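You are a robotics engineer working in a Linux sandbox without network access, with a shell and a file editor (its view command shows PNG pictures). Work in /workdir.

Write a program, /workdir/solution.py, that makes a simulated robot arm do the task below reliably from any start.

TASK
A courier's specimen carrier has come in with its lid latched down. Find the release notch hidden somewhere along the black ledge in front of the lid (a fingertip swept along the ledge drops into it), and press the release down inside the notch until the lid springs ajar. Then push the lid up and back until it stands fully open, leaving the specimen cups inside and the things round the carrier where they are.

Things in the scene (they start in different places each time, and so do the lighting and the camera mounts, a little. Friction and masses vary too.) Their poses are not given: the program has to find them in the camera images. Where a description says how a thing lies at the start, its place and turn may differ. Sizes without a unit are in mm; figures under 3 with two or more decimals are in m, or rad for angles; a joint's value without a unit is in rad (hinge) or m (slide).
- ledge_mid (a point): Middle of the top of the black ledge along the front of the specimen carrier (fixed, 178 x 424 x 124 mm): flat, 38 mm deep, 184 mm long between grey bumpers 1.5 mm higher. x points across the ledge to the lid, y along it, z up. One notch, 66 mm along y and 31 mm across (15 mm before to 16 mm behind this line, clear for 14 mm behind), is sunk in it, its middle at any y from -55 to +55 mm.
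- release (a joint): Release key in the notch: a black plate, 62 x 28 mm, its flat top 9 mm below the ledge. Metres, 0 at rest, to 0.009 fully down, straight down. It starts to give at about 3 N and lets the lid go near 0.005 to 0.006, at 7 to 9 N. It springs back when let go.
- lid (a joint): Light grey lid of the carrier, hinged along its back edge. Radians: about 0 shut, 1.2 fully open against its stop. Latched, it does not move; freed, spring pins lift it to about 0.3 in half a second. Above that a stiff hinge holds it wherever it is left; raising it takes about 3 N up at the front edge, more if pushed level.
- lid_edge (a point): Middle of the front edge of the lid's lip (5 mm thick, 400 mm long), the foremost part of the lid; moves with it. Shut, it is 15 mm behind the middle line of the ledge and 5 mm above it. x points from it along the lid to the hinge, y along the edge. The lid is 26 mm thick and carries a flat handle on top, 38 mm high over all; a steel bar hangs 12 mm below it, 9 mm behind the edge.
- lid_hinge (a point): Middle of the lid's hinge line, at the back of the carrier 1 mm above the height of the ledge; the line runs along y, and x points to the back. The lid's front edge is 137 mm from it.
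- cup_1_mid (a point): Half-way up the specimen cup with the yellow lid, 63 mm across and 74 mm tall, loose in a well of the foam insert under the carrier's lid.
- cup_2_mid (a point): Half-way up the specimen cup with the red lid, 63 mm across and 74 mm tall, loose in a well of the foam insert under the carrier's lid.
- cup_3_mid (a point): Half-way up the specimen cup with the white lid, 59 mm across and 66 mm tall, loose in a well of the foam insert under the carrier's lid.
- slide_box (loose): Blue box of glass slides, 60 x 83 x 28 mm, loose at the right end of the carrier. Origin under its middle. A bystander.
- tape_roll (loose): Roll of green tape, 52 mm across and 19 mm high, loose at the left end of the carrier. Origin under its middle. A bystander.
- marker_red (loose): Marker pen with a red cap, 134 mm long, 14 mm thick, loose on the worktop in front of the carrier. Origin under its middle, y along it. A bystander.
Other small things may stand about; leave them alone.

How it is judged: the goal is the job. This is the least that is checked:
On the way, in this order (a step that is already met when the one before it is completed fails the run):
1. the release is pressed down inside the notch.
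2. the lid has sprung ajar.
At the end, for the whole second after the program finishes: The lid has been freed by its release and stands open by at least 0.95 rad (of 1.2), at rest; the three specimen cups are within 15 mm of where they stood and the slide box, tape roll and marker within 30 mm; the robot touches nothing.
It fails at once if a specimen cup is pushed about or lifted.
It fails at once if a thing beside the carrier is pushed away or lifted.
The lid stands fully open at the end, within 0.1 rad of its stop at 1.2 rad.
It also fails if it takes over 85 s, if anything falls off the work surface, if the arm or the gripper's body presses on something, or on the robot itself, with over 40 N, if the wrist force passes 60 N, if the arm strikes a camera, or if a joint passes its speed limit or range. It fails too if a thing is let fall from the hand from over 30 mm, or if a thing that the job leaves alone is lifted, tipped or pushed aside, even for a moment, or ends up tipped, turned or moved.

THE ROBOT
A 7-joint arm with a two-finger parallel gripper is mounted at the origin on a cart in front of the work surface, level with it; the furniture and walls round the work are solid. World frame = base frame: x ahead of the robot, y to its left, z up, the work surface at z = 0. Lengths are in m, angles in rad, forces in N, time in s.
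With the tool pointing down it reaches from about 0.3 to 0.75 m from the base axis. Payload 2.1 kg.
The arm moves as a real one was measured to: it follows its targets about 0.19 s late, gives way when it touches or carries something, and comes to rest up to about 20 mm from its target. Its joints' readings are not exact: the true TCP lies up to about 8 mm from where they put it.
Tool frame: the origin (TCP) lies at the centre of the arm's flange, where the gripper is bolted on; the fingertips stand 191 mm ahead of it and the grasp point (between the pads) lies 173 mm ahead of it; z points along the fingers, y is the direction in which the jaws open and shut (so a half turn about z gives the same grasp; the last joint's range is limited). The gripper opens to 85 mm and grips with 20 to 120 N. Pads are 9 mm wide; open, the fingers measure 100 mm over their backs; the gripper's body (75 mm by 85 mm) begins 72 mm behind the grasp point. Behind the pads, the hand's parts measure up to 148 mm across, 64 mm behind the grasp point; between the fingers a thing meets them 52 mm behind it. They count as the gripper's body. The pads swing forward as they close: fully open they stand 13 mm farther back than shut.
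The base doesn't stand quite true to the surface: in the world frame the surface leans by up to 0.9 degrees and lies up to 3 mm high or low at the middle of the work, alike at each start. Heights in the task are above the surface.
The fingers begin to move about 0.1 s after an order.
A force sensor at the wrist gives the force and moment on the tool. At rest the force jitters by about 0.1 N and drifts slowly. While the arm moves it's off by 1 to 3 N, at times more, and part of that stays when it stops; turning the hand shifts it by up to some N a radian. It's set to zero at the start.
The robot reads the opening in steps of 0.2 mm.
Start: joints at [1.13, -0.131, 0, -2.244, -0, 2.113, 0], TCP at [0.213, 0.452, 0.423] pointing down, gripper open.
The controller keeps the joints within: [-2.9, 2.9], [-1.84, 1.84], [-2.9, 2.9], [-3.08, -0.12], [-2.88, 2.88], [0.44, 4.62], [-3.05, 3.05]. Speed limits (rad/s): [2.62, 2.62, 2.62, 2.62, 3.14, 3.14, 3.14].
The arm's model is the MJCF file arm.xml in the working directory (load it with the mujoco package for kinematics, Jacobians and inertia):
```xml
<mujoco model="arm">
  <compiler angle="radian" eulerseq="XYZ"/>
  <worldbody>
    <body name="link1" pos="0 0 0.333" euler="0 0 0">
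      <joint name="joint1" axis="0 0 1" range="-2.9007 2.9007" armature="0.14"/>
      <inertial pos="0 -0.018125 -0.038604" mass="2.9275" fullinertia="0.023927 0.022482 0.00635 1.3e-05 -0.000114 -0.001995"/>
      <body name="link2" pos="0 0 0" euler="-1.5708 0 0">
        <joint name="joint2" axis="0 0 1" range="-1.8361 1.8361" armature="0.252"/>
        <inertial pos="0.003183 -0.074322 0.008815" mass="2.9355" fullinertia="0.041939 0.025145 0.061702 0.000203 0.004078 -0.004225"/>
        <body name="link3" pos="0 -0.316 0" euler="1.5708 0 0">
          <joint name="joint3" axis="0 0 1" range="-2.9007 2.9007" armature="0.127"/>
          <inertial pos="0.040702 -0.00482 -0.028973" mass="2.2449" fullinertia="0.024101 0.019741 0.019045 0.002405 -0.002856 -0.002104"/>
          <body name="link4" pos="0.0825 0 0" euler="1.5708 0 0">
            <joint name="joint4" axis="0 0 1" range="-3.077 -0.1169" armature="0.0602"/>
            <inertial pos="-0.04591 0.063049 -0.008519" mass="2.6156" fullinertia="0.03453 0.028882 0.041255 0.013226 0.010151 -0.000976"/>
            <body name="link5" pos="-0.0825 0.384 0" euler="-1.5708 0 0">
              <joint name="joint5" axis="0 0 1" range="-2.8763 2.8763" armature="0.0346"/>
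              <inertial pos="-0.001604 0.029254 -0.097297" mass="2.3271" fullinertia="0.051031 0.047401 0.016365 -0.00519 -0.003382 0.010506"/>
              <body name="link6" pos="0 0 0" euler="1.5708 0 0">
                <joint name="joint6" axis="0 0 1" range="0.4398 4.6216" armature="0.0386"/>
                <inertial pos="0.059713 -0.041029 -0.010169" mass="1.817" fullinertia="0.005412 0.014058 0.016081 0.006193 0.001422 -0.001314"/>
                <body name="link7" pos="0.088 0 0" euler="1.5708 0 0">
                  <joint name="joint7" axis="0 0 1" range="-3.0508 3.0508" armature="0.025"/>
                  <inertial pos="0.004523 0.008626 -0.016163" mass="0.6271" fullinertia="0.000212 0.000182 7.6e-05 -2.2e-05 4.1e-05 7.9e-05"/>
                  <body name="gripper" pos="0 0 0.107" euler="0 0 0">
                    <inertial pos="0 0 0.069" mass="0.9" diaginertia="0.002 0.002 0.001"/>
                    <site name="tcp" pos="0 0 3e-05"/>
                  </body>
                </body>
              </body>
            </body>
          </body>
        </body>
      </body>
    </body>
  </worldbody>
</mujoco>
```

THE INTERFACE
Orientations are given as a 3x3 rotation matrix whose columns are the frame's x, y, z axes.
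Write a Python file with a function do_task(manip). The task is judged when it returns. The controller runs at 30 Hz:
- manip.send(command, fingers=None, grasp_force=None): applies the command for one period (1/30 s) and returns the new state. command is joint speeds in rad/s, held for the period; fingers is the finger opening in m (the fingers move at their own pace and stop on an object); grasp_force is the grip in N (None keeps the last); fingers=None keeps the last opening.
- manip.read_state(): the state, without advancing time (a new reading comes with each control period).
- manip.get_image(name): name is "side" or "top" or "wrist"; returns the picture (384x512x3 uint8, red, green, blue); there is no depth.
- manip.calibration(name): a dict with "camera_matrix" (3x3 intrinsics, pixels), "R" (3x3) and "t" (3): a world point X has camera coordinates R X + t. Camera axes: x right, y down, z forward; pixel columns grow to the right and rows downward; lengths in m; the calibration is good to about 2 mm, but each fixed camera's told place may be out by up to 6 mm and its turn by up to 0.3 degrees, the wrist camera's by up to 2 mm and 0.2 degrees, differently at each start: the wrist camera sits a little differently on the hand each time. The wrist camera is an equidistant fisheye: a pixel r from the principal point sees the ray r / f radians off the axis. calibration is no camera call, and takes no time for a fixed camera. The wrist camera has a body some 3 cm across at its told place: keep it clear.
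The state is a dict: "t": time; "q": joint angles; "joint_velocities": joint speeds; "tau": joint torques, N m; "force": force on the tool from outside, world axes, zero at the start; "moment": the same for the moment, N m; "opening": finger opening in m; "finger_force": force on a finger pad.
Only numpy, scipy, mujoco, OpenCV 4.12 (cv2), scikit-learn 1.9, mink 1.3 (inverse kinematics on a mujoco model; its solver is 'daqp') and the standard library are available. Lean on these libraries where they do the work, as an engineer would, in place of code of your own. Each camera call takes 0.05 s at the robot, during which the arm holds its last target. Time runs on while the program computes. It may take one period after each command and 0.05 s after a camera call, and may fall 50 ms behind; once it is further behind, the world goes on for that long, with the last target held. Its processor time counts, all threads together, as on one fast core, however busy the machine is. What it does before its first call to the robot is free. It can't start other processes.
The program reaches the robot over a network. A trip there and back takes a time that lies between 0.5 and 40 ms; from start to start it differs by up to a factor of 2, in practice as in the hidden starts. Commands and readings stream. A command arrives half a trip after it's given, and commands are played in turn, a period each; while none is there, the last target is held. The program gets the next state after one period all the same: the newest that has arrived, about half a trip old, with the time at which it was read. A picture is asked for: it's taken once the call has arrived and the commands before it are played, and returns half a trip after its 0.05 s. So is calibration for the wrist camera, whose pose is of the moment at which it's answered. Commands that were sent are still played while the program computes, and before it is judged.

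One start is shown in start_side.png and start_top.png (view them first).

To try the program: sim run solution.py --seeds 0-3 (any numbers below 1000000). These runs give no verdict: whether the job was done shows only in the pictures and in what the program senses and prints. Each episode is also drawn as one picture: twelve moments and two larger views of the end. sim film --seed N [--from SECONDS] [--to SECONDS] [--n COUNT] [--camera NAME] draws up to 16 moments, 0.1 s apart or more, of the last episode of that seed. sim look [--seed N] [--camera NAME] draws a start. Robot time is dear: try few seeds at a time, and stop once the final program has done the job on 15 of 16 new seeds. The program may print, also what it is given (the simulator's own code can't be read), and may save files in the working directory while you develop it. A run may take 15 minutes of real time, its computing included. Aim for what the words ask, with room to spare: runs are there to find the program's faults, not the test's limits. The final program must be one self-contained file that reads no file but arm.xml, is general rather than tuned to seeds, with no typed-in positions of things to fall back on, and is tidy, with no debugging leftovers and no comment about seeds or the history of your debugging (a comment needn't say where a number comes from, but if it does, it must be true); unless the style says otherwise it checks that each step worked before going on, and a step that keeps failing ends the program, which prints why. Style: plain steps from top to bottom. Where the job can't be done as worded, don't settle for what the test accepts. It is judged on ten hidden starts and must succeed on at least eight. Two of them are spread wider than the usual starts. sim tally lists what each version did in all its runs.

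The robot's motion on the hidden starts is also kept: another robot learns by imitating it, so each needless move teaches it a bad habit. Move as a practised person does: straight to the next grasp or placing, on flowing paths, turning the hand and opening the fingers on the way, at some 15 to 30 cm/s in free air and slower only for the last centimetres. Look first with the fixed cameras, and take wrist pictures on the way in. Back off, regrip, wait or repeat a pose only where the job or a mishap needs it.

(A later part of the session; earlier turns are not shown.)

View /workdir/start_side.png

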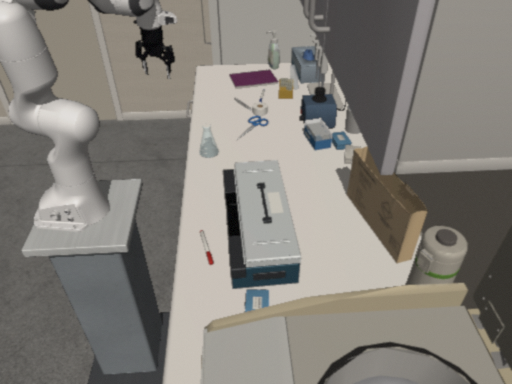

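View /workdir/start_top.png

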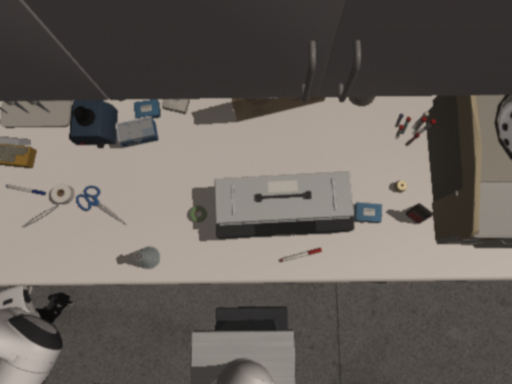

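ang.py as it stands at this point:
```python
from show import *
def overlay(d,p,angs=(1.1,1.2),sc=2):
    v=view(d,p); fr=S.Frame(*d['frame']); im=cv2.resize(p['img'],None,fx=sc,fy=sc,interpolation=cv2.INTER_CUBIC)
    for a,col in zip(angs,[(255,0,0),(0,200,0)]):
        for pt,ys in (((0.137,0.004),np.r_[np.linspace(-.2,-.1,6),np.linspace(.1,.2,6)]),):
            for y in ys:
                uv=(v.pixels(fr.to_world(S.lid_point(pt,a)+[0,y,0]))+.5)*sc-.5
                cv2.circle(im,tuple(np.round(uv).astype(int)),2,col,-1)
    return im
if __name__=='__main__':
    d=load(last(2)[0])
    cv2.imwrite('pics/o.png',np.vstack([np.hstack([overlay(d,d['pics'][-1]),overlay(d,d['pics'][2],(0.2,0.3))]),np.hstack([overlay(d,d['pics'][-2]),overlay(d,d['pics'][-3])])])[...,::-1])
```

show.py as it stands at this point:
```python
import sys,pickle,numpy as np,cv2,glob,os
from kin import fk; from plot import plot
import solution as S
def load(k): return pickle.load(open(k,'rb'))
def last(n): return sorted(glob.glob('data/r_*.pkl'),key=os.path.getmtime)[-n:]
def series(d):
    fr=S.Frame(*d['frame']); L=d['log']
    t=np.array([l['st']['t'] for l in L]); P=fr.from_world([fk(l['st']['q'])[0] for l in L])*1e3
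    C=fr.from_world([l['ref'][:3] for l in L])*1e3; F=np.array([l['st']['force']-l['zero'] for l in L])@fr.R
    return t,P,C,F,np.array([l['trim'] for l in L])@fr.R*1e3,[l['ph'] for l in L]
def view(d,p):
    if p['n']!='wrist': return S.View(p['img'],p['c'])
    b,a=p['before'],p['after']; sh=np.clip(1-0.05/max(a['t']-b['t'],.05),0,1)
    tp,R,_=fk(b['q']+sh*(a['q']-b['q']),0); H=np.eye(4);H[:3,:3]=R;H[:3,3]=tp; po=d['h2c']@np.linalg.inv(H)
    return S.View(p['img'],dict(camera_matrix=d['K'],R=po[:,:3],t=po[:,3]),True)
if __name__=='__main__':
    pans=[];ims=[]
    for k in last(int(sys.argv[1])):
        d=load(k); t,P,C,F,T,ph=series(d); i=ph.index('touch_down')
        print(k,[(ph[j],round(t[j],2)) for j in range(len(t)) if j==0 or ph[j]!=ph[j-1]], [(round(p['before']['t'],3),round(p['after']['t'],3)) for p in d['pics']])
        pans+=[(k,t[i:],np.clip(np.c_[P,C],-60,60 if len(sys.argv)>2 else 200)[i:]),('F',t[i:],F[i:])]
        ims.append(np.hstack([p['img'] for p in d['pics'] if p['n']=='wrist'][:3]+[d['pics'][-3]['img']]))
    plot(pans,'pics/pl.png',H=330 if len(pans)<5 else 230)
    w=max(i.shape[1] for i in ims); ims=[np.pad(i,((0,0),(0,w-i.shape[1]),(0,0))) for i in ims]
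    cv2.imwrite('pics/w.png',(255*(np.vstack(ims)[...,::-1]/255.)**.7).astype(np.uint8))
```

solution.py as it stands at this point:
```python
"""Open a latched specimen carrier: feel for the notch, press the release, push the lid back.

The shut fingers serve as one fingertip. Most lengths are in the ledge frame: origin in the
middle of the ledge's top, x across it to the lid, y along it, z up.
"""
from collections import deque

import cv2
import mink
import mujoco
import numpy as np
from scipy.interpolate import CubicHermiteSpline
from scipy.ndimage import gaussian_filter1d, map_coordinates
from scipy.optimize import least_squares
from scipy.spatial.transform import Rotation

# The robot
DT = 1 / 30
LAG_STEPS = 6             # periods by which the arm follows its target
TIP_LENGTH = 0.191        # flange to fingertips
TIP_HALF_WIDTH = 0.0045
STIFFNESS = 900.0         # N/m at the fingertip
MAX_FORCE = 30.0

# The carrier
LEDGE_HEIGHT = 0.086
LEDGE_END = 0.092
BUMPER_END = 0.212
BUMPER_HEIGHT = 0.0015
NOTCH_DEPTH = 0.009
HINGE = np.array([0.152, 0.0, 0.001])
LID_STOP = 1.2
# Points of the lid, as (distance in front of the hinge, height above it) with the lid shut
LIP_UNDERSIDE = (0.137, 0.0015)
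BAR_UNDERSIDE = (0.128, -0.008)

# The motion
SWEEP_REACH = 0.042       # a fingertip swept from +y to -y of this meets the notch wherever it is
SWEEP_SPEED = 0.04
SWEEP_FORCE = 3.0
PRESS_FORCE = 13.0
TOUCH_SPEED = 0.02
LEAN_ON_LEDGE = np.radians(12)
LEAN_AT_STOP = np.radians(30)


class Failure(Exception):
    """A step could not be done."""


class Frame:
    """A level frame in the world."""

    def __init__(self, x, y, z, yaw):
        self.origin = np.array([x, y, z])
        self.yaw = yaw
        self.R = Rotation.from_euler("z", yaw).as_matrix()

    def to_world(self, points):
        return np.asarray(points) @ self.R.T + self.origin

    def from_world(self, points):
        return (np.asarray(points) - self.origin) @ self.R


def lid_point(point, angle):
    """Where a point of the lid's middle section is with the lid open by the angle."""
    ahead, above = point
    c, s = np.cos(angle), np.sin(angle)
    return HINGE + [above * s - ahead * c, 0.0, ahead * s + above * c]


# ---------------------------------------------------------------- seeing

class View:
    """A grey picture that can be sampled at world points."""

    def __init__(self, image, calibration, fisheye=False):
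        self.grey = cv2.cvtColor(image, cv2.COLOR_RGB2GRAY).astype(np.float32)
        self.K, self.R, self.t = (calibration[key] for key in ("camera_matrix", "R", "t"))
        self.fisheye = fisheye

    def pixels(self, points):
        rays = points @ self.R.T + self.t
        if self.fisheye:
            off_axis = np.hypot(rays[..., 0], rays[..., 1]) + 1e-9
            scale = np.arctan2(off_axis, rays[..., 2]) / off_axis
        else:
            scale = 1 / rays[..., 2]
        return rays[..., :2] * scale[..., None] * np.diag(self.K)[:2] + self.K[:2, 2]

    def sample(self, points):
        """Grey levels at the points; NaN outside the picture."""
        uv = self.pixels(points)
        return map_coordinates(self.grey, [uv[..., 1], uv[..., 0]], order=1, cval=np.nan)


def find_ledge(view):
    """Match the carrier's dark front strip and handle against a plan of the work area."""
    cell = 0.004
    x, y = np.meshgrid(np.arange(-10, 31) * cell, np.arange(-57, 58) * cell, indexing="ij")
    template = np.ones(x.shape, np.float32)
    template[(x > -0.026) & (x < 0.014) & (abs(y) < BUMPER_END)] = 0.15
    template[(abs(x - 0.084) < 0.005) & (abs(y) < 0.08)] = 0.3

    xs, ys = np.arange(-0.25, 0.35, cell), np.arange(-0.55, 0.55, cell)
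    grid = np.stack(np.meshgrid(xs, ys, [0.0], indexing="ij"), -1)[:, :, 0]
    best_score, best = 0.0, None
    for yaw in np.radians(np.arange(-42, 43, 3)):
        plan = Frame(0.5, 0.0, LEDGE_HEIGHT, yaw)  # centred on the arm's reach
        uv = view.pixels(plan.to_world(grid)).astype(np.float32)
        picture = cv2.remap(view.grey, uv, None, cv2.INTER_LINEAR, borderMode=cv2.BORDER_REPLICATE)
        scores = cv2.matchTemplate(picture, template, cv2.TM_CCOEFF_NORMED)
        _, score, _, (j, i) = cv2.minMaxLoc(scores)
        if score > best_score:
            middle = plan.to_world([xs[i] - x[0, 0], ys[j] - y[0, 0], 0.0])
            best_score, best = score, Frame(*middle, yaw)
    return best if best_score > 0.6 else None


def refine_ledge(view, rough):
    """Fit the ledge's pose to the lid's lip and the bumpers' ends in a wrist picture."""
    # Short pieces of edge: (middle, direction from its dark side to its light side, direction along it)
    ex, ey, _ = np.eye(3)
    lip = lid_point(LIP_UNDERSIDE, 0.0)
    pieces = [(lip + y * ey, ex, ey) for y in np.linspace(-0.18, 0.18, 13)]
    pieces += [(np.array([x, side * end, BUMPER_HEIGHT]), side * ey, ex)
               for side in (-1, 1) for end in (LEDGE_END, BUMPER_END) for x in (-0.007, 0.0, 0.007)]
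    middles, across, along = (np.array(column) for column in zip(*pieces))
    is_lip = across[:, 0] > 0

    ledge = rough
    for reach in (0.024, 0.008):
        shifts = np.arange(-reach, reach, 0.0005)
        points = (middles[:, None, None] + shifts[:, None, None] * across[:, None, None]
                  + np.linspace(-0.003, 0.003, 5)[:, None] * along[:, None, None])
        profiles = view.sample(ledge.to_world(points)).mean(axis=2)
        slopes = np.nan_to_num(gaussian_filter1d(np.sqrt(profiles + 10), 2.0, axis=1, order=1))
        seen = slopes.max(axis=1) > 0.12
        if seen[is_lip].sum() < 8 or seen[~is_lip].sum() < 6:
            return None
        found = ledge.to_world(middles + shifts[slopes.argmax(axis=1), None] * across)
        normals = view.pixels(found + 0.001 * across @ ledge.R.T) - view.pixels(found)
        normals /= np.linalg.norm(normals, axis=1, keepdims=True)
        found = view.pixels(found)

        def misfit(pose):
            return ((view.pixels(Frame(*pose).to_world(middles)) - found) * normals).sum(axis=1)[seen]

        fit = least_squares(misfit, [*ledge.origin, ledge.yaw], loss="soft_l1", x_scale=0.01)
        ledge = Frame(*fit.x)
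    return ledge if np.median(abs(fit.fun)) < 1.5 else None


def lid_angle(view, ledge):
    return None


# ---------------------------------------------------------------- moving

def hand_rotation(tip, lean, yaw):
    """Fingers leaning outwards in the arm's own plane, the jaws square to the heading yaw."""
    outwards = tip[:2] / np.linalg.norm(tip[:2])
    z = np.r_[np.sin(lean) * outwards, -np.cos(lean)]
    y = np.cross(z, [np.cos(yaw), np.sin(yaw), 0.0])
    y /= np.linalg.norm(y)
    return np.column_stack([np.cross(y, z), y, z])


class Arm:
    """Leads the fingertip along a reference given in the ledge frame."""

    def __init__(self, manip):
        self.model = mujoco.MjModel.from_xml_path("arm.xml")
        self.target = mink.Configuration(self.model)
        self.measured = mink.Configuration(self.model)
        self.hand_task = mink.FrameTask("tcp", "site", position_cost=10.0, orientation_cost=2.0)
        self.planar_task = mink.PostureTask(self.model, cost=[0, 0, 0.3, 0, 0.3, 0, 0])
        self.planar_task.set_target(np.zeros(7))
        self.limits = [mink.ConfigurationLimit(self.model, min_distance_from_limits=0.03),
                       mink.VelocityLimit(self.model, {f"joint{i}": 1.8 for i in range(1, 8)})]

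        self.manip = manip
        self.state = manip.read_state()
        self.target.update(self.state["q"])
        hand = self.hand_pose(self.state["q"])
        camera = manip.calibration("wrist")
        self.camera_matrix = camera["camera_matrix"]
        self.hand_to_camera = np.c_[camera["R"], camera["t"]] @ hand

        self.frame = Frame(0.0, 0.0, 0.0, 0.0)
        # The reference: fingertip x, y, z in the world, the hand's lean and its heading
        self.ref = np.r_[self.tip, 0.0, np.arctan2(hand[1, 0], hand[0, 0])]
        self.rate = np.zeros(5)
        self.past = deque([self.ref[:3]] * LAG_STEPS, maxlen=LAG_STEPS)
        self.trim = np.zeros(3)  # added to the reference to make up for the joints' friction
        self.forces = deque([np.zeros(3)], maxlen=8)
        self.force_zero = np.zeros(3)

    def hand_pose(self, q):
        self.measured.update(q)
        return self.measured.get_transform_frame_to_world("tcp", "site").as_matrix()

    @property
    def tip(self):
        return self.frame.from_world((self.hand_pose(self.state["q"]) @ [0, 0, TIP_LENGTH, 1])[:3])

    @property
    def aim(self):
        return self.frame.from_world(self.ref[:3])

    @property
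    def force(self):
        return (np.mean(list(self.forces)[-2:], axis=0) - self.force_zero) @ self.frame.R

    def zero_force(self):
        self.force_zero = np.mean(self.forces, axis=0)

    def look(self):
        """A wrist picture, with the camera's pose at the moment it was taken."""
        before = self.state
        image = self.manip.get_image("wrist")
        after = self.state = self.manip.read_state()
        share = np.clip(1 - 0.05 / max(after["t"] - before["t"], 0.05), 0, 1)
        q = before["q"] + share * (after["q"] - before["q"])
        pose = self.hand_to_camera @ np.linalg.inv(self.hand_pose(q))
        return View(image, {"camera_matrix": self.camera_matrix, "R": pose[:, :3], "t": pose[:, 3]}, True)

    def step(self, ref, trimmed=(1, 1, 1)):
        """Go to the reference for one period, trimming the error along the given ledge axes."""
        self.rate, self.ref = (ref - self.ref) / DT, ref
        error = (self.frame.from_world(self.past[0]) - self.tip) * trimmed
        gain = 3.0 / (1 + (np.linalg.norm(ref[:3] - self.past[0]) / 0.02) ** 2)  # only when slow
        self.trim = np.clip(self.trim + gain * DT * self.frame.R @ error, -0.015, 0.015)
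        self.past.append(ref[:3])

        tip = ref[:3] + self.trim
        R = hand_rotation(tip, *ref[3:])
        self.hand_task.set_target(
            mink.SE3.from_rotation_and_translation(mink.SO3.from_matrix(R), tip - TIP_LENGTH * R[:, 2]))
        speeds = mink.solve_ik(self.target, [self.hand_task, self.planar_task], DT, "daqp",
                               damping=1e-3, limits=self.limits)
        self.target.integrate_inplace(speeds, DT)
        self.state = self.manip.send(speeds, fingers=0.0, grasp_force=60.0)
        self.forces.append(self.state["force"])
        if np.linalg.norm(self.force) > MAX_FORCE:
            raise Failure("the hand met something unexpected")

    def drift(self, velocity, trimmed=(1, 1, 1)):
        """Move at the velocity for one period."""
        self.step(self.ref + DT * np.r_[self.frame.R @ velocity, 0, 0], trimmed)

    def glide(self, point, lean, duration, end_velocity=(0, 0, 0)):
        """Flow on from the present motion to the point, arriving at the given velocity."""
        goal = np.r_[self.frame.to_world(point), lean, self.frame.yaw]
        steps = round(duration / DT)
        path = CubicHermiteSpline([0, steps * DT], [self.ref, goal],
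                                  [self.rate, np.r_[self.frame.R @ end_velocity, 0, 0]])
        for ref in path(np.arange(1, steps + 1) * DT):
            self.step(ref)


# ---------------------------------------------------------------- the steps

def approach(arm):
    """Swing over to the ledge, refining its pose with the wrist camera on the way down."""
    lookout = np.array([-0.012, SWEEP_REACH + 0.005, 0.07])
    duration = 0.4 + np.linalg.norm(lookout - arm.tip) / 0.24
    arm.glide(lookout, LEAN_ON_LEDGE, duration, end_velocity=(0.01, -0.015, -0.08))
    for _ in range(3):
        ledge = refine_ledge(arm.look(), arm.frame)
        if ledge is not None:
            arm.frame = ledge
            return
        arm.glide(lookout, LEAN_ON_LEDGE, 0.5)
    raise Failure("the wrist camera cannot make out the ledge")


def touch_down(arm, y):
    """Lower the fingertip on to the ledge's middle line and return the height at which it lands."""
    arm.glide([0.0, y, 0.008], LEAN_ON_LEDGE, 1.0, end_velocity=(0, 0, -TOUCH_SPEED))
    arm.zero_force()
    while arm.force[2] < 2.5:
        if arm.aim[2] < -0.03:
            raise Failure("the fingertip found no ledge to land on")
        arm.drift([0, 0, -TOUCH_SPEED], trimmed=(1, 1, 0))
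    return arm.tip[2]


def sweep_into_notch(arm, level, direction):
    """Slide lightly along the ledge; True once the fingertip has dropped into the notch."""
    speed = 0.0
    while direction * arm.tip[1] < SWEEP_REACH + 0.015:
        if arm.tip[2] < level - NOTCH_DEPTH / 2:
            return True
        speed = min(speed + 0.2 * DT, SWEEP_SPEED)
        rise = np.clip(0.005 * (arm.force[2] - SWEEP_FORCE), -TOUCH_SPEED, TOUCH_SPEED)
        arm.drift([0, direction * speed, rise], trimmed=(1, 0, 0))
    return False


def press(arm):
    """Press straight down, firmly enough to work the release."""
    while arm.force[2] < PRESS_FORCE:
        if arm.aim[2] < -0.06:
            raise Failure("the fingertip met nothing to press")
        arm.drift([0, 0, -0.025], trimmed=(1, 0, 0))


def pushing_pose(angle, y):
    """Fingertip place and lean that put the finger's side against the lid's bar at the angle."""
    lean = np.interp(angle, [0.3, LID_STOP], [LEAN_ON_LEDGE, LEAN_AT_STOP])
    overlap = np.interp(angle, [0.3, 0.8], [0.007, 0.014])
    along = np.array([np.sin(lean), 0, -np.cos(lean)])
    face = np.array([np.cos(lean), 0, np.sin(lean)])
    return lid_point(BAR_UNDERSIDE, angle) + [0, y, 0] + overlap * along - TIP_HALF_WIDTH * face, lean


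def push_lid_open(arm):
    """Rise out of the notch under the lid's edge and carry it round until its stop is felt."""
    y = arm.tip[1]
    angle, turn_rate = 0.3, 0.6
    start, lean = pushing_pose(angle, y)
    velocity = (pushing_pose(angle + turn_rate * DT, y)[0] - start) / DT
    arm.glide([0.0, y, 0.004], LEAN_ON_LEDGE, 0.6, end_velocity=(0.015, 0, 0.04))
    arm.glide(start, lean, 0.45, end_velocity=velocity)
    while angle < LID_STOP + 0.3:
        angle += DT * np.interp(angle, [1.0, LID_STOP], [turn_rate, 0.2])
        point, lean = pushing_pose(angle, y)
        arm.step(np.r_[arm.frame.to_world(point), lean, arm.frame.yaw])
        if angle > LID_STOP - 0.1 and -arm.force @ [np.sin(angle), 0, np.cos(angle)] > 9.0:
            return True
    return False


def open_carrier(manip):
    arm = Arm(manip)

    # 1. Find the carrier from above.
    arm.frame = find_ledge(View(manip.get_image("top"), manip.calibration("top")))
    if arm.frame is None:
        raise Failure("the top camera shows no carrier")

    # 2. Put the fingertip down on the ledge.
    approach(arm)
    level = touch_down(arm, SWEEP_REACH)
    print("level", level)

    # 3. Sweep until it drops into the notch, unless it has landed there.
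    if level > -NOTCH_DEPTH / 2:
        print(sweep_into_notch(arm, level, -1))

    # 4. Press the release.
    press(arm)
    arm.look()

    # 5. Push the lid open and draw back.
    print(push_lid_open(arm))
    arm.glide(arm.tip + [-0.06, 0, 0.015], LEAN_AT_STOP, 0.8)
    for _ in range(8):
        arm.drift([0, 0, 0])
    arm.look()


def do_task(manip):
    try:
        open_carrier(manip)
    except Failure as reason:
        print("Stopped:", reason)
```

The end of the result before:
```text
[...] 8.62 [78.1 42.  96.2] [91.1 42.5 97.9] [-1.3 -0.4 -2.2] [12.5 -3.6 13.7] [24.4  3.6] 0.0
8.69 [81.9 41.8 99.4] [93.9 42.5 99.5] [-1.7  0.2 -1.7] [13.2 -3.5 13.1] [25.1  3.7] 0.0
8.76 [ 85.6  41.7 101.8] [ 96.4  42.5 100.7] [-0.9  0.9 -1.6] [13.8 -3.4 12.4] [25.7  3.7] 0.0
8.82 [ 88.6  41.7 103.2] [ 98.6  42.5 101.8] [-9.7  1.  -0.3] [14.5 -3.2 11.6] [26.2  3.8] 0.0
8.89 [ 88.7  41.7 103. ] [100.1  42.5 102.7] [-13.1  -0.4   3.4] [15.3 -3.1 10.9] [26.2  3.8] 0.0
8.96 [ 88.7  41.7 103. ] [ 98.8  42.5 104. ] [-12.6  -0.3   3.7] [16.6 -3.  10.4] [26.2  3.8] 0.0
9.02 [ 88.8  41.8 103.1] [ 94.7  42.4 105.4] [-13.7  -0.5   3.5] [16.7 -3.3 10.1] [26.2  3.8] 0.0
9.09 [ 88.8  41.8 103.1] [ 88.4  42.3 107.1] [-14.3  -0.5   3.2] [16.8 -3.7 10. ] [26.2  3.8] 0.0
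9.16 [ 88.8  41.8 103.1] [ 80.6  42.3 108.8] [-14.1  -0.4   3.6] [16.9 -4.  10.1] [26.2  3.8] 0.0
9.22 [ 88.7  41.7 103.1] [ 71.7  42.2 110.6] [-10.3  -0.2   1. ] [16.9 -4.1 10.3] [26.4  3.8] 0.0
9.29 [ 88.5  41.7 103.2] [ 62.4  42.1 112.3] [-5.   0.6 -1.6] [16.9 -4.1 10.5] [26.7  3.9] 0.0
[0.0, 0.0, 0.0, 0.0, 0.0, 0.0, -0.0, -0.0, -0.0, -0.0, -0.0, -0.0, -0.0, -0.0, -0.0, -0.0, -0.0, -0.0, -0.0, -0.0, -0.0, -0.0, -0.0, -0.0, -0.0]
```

```bash
cd /workdir; python - <<'E'
from show import *
np.set_printoptions(precision=0,suppress=True,linewidth=220)
V=[]
for k in last(2):
    d=load(k); fr=S.Frame(*d['frame']); V.append((view(d,d['pics'][1]),fr))
    for p in d['pics'][1:3]:
        v=view(d,p); ys=np.linspace(-.18,.18,37)
        g=v.sample(fr.to_world(np.c_[0*ys+.019,ys,0*ys+.010])); print(np.nanpercentile(g,[25,50,75]))
for k in ['470260','638684']:
    d=pickle.load(open(f'data/p1_{k}.pkl','rb')); p=d['pics'][1]; v=S.View(p['img'],p['c'],True); V.append((v,S.refine_ledge(v,S.Frame(*d['o'],d['yaw']))))
xs=np.arange(-26,24)*1e-3
print(xs*1e3)
for v,fr in V:
    for s in (1,-1):
        X,Y=np.meshgrid(xs,s*np.linspace(.12,.19,30),indexing='ij')
        print(np.nanmean(v.sample(fr.to_world(np.stack([X,Y,0*X+.0015],-1))),1))
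E
```

```text
[90. 94. 96.]
[23. 32. 34.]
[83. 85. 86.]
[115. 116. 118.]
[-26. -25. -24. -23. -22. -21. -20. -19. -18. -17. -16. -15. -14. -13. -12. -11. -10.  -9.  -8.  -7.  -6.  -5.  -4.  -3.  -2.  -1.   0.   1.   2.   3.   4.   5.   6.   7.   8.   9.  10.  11.  12.  13.  14.  15.  16.
  17.  18.  19.  20.  21.  22.  23.]
[ 25.  26.  32.  39.  45.  47.  49.  51.  51.  52.  51.  52.  51.  52.  51.  51.  51.  51.  51.  51.  51.  51.  51.  51.  50.  50.  50.  50.  50.  50.  50.  49.  49.  50.  49.  49.  49.  49.  48.  39.  33.  56. 101.
 136. 155. 165. 169. 160. 119.  94.]
[ 24.  24.  25.  28.  33.  40.  43.  45.  46.  47.  47.  48.  47.  47.  48.  48.  47.  47.  47.  47.  48.  48.  47.  47.  47.  48.  47.  47.  47.  48.  48.  48.  47.  47.  47.  47.  48.  48.  47.  47.  47.  40.  30.
  55. 103. 135. 152. 161. 165. 157.]
[ 20.  20.  25.  34.  43.  50.  55.  59.  60.  59.  59.  60.  59.  60.  59.  59.  60.  59.  59.  59.  59.  59.  58.  58.  58.  58.  58.  58.  58.  57.  57.  57.  56.  56.  56.  55.  55.  54.  48.  38.  30.  44.  93.
 133. 152. 149. 141. 129. 103.  86.]
[ 21.  21.  25.  31.  40.  44.  47.  50.  52.  52.  51.  52.  52.  52.  52.  52.  51.  52.  52.  51.  52.  51.  51.  51.  51.  51.  51.  50.  51.  51.  51.  51.  51.  50.  51.  51.  51.  50.  49.  43.  33.  30.  57.
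 107. 140. 149. 143. 134. 118.  94.]
[ 26.  26.  25.  27.  36.  45.  52.  57.  58.  59.  59.  58.  58.  59.  59.  58.  58.  58.  58.  57.  57.  57.  57.  57.  56.  56.  55.  56.  56.  56.  55.  54.  54.  53.  54.  53.  52.  52.  52.  50.  37.  57. 123.
 153. 166. 172. 161. 118.  91.  92.]
[ 27.  25.  24.  26.  32.  40.  45.  46.  47.  47.  48.  48.  49.  49.  48.  48.  48.  48.  49.  48.  48.  49.  48.  48.  48.  48.  48.  48.  48.  48.  47.  48.  48.  47.  48.  48.  48.  47.  48.  48.  43.  37.  82.
 136. 156. 165. 167. 147. 100.  89.]
[ 16.  17.  17.  21.  34.  43.  51.  56.  57.  57.  58.  58.  57.  57.  57.  57.  57.  57.  57.  57.  57.  56.  56.  57.  56.  56.  56.  55.  55.  55.  55.  54.  54.  54.  53.  53.  53.  53.  49.  40.  31.  59. 116.
 139. 136. 127. 115.  84.  73.  74.]
[ 16.  17.  17.  19.  29.  40.  44.  48.  52.  55.  54.  53.  53.  53.  53.  53.  53.  53.  53.  53.  53.  53.  53.  52.  52.  52.  52.  52.  52.  52.  52.  52.  52.  52.  52.  52.  52.  52.  52.  47.  36.  32.  73.
 128. 145. 140. 133. 116.  82.  73.]
```

```bash
cd /workdir; python - <<'E'
s=open('solution.py').read()
def rep(a,b):
    global s
    assert s.count(a)==1,a
    s=s.replace(a,b)
rep('''STIFFNESS = 900.0         # N/m at the fingertip
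''','')
rep('''# Points of the lid, as (distance in front of the hinge, height above it) with the lid shut
LIP_UNDERSIDE = (0.137, 0.0015)
BAR_UNDERSIDE = (0.128, -0.008)
''','''LID_AJAR = 0.3
# Points of the lid, as (distance in front of the hinge, height above it) with the lid shut
LIP_OUTLINE = (0.135, 0.0015)  # where the light lip meets the dark ledge in a wrist picture
LID_FRONT = (0.133, 0.009)
BAR_UNDERSIDE = (0.128, -0.014)
''')
rep('''SWEEP_REACH = 0.042       # a fingertip swept from +y to -y of this meets the notch wherever it is
''','''SWEEP_REACH = 0.052       # a fingertip swept from +y to -y of this meets the notch wherever it is
WALL_CLEARANCE = 0.008    # slid at least this far before pressing, so as not to wedge on the notch's end
''')
rep('''PRESS_FORCE = 13.0
''','''PRESS_FORCE = 13.0
STOP_FORCE = 7.0
''')
rep('LIP_UNDERSIDE, 0.0','LIP_OUTLINE, 0.0')
rep('''def lid_angle(view, ledge):
    return None
''','''def front_brightness(view, ledge):
    """Grey level where the shut lid's front is: light while it is shut, the dark inside once it lifts."""
    points = lid_point(LID_FRONT, 0.0) + np.outer(np.linspace(-0.18, 0.18, 73), [0, 1, 0])
    return np.nanmedian(view.sample(ledge.to_world(points)))
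''')
i=s.index('    def step(self'); j=s.index('def do_task')
s=s[:i]+'''    def step(self, point, lean, trimmed, yaw=None):
        """Aim at the point for one period, trimming the error along the given unit vectors."""
        ref = np.r_[self.frame.to_world(point), lean, self.frame.yaw if yaw is None else yaw]
        self.rate, self.ref = (ref - self.ref) / DT, ref
        lag = self.frame.from_world(self.past[0]) - self.tip
        error = sum((axis * (axis @ lag) for axis in trimmed), np.zeros(3))
        gain = 3.0 / (1 + (np.linalg.norm(ref[:3] - self.past[0]) / 0.02) ** 2)  # fades at speed
        self.trim = np.clip(self.trim + gain * DT * self.frame.R @ error, -0.015, 0.015)
        self.past.append(ref[:3])

        tip = ref[:3] + self.trim
        R = hand_rotation(tip, *ref[3:])
        self.hand_task.set_target(
            mink.SE3.from_rotation_and_translation(mink.SO3.from_matrix(R), tip - TIP_LENGTH * R[:, 2]))
        speeds = mink.solve_ik(self.target, [self.hand_task, self.planar_task], DT, "daqp",
                               damping=1e-3, limits=self.limits)
        self.target.integrate_inplace(speeds, DT)
        self.state = self.manip.send(speeds, fingers=0.0, grasp_force=60.0)
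        self.forces.append(self.state["force"])
        if np.linalg.norm(self.force) > MAX_FORCE:
            raise Failure("the hand met something unexpected")

    def drift(self, velocity, trimmed=()):
        """Move at the velocity for one period."""
        self.step(self.aim + DT * np.asarray(velocity), self.ref[3], trimmed)

    def glide(self, point, lean, duration, end_velocity=(0, 0, 0), trimmed=()):
        """Flow on from the present motion to the point, arriving at the given velocity."""
        goal = np.r_[self.frame.to_world(point), lean, self.frame.yaw]
        steps = round(duration / DT)
        path = CubicHermiteSpline([0, steps * DT], [self.ref, goal],
                                  [self.rate, np.r_[self.frame.R @ end_velocity, 0, 0]])
        for ref in path(np.arange(1, steps + 1) * DT):
            self.step(self.frame.from_world(ref[:3]), ref[3], trimmed, yaw=ref[4])

    def turn_back(self):
        """Stop advancing and drop the trim, which no longer holds once the motion reverses."""
        self.ref = self.ref + np.r_[self.trim, 0, 0]
        self.rate, self.trim = np.zeros(5), np.zeros(3)


# ---------------------------------------------------------------- the steps

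def approach(arm, y):
    """Swing over to the ledge and refine its pose on the way down. Returns the wrist picture."""
    lookout = np.array([-0.003, y, 0.07])
    duration = 0.5 + np.linalg.norm(lookout - arm.tip) / 0.24
    arm.glide(lookout, LEAN_ON_LEDGE, duration, end_velocity=(0, 0, -0.07))
    for _ in range(3):
        view = arm.look()
        ledge = refine_ledge(view, arm.frame)
        if ledge is not None:
            arm.frame = ledge
            return view
        arm.glide(lookout, LEAN_ON_LEDGE, 0.5)
    raise Failure("the wrist camera cannot make out the ledge")


def touch_down(arm, y):
    """Lower the fingertip on to the ledge's middle line and return the height at which it lands."""
    arm.glide([0.0, y, 0.005], LEAN_ON_LEDGE, 1.0, end_velocity=(0, 0, -TOUCH_SPEED), trimmed=(X, Y))
    arm.zero_force()
    while arm.force[2] < 2.5:
        if arm.aim[2] < -0.035:
            raise Failure("the fingertip found no ledge to land on")
        arm.drift([0, 0, -TOUCH_SPEED], trimmed=(X, Y))
    return arm.tip[2]


def sweep_into_notch(arm, level, direction):
    """Slide lightly along the ledge; True once the fingertip is down in the notch."""
    start, speed = arm.tip[1], 0.0
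    while direction * arm.tip[1] < SWEEP_REACH:
        if arm.tip[2] < level - NOTCH_DEPTH / 2 and abs(arm.tip[1] - start) > WALL_CLEARANCE:
            return True
        if abs(arm.aim[1] - arm.tip[1]) > 0.03:  # held fast
            return False
        speed = min(speed + 0.3 * DT, SWEEP_SPEED)
        rise = np.clip(0.005 * (arm.force[2] - SWEEP_FORCE), -TOUCH_SPEED, TOUCH_SPEED)
        arm.drift([0, direction * speed, rise], trimmed=(X,))
    return False


def press(arm):
    """Press straight down, firmly enough to work the release."""
    while arm.force[2] < PRESS_FORCE:
        if arm.aim[2] < -0.06:
            raise Failure("the fingertip met nothing to press")
        arm.drift([0, 0, -0.025])


def free_lid(arm, side, may_land_in_notch):
    """One try at finding and pressing the release, from one side; True if the lid springs ajar."""
    shut_view = approach(arm, side * SWEEP_REACH)
    level = touch_down(arm, side * SWEEP_REACH)
    print("level", level)
    if may_land_in_notch and level < -NOTCH_DEPTH / 2:
        level = 0.0
    if sweep_into_notch(arm, level, -side):
        press(arm)
    arm.turn_back()
    arm.glide([0.0, arm.tip[1], 0.005], LEAN_ON_LEDGE, 0.55, end_velocity=(0, 0, 0.05))
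    ratio = front_brightness(arm.look(), arm.frame) / front_brightness(shut_view, arm.frame)
    print("ratio", ratio)
    return ratio < 0.6


def pushing_pose(angle, y):
    """Fingertip place and lean that put the finger's side against the lid's bar at the angle."""
    lean = np.interp(angle, [LID_AJAR, LID_STOP], [LEAN_ON_LEDGE, LEAN_AT_STOP])
    overlap = np.interp(angle, [LID_AJAR, 0.8], [0.007, 0.016])
    along = np.sin(lean) * X - np.cos(lean) * Z
    face = np.cos(lean) * X + np.sin(lean) * Z
    return lid_point(BAR_UNDERSIDE, angle) + y * Y + overlap * along - TIP_HALF_WIDTH * face, lean


def elevation(point):
    """Angle of a point about the hinge, from level in front of it."""
    return np.arctan2(point[2] - HINGE[2], HINGE[0] - point[0])


def push_lid_open(arm):
    """Get under the lid's edge and carry it round; True if its stop is felt where it should be."""
    y = arm.tip[1]
    angle, turn_rate = LID_AJAR, 0.7
    start, lean = pushing_pose(angle, y)
    arm.glide(start, lean, 0.4, end_velocity=(pushing_pose(angle + turn_rate * DT, y)[0] - start) / DT)
    at_stop = elevation(pushing_pose(LID_STOP, y)[0])
    while angle < LID_STOP + 0.5:
        now = elevation(arm.tip)
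        to_go = at_stop - now
        resistance = -arm.force @ (np.sin(now) * X + np.cos(now) * Z)
        if resistance > (STOP_FORCE if to_go < 0.1 else 2 * STOP_FORCE):
            print("to go", to_go)
            return abs(to_go) < 0.1
        angle += DT * np.interp(to_go, [0.15, 0.35], [0.2, turn_rate])
        arm.step(*pushing_pose(angle, y), trimmed=(np.sin(now) * Z - np.cos(now) * X,))
    return False


def open_carrier(manip):
    arm = Arm(manip)

    # 1. Find the carrier from above.
    arm.frame = find_ledge(View(manip.get_image("top"), manip.calibration("top")))
    if arm.frame is None:
        raise Failure("the top camera shows no carrier")

    # 2. Feel for the notch and press the release. A further try starts from the other side.
    for attempt, side in enumerate((1, -1, 1)):
        if free_lid(arm, side, may_land_in_notch=attempt == 0):
            break
    else:
        raise Failure("the lid stayed shut after three tries at the release")

    # 3. Push the lid back to its stop.
    opened = push_lid_open(arm)

    # 4. Draw the hand clear.
    arm.turn_back()
    arm.glide(arm.tip - 0.05 * X, arm.ref[3], 0.7)
    for _ in range(LAG_STEPS):
        arm.drift([0, 0, 0])
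    if not opened:
        raise Failure("the lid's stop was not felt")
    print("The lid stands open at its stop.")


'''+s[j:]
rep('''

class Failure''','''
X, Y, Z = np.eye(3)


class Failure''')
rep('''    ex, ey, _ = np.eye(3)
''','')
rep('(lip + y * ey, ex, ey)','(lip + y * Y, X, Y)')
rep('side * ey, ex)','side * Y, X)')
rep('np.outer(np.linspace(-0.18, 0.18, 73), [0, 1, 0])','np.outer(np.linspace(-0.18, 0.18, 73), Y)')
open('solution.py','w').write(s)
E
cat >> show.py <<'E'
E
cat > endpics.py <<'E'
from ang import *
ims=[]
for k in last(int(sys.argv[1])):
    d=load(k); ims.append(cv2.resize(overlay(d,d['pics'][-1]),None,fx=.65,fy=.65,interpolation=cv2.INTER_AREA))
while len(ims)%3: ims.append(ims[0]*0)
cv2.imwrite('pics/o.png',np.vstack([np.hstack(ims[i:i+3]) for i in range(0,len(ims),3)])[...,::-1])
E
sed -i "s/round(t\[j\],2)/round(float(t[j]),2)/; s/, \[(round(p\['before.*\]\])$/)/" show.py
cat solution.py rec_tail.py > dev.py; sim run dev.py --seeds 5,6,7; python show.py 3 z; python endpics.py 3
```

View /workdir/pics/pl.png

View /workdir/pics/o.png

```text
seed 5: ran (11.8 s, 0.1 s of it while the program computed)
  peaks (forces smoothed over 0.04 s; joint_speed as a share of its limit): {'wrist_N': 23.87, 'joint_speed': 0.27}
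  printed:
    level 0.0025406283296885435
    ratio 0.21170038
    to go 0.030950148258045873
    The lid stands open at its stop.
    saved 43_-4_18636 [ 0.4302 -0.0416  0.0853  0.0624]
seed 6: ran (12.02 s, 0.11 s of it while the program computed)
  peaks (forces smoothed over 0.04 s; joint_speed as a share of its limit): {'wrist_N': 19.74, 'joint_speed': 0.28}
  printed:
    level -0.00010754007373760253
    ratio 0.3345474
    to go 0.043363794551688706
    The lid stands open at its stop.
    saved 47_-7_18636 [ 0.474  -0.0768  0.0881  0.3478]
seed 7: ran (12.09 s, 0.08 s of it while the program computed)
  peaks (forces smoothed over 0.04 s; joint_speed as a share of its limit): {'wrist_N': 17.48, 'joint_speed': 0.25}
  printed:
    level -0.007675369334597532
    ratio 0.24528466
    to go 0.040405123326948456
    The lid stands open at its stop.
    saved 55_-4_18638 [ 0.551  -0.0414  0.0872 -0.3417]
seed 5 drawn, picture: /workdir/pics/film_15_5.png
seed 6 drawn, picture: /workdir/pics/film_15_6.png
seed 7 drawn, picture: /workdir/pics/film_15_7.png
3 run
data/r_43_-4_18636.pkl [('approach', 0.23), ('touch_down', 2.87), ('sweep_into_notch', 4.2), ('press', 5.7), ('free_lid', 6.67), ('push_lid_open', 7.28), ('open_carrier', 9.24)]
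data/r_47_-7_18636.pkl [('approach', 0.23), ('touch_down', 3.08), ('sweep_into_notch', 4.52), ('press', 5.82), ('free_lid', 6.88), ('push_lid_open', 7.5), ('open_carrier', 9.43)]
data/r_55_-4_18638.pkl [('approach', 0.2), ('touch_down', 3.13), ('sweep_into_notch', 5.03), ('press', 5.73), ('free_lid', 7.0), ('push_lid_open', 7.61), ('open_carrier', 9.54)]
```

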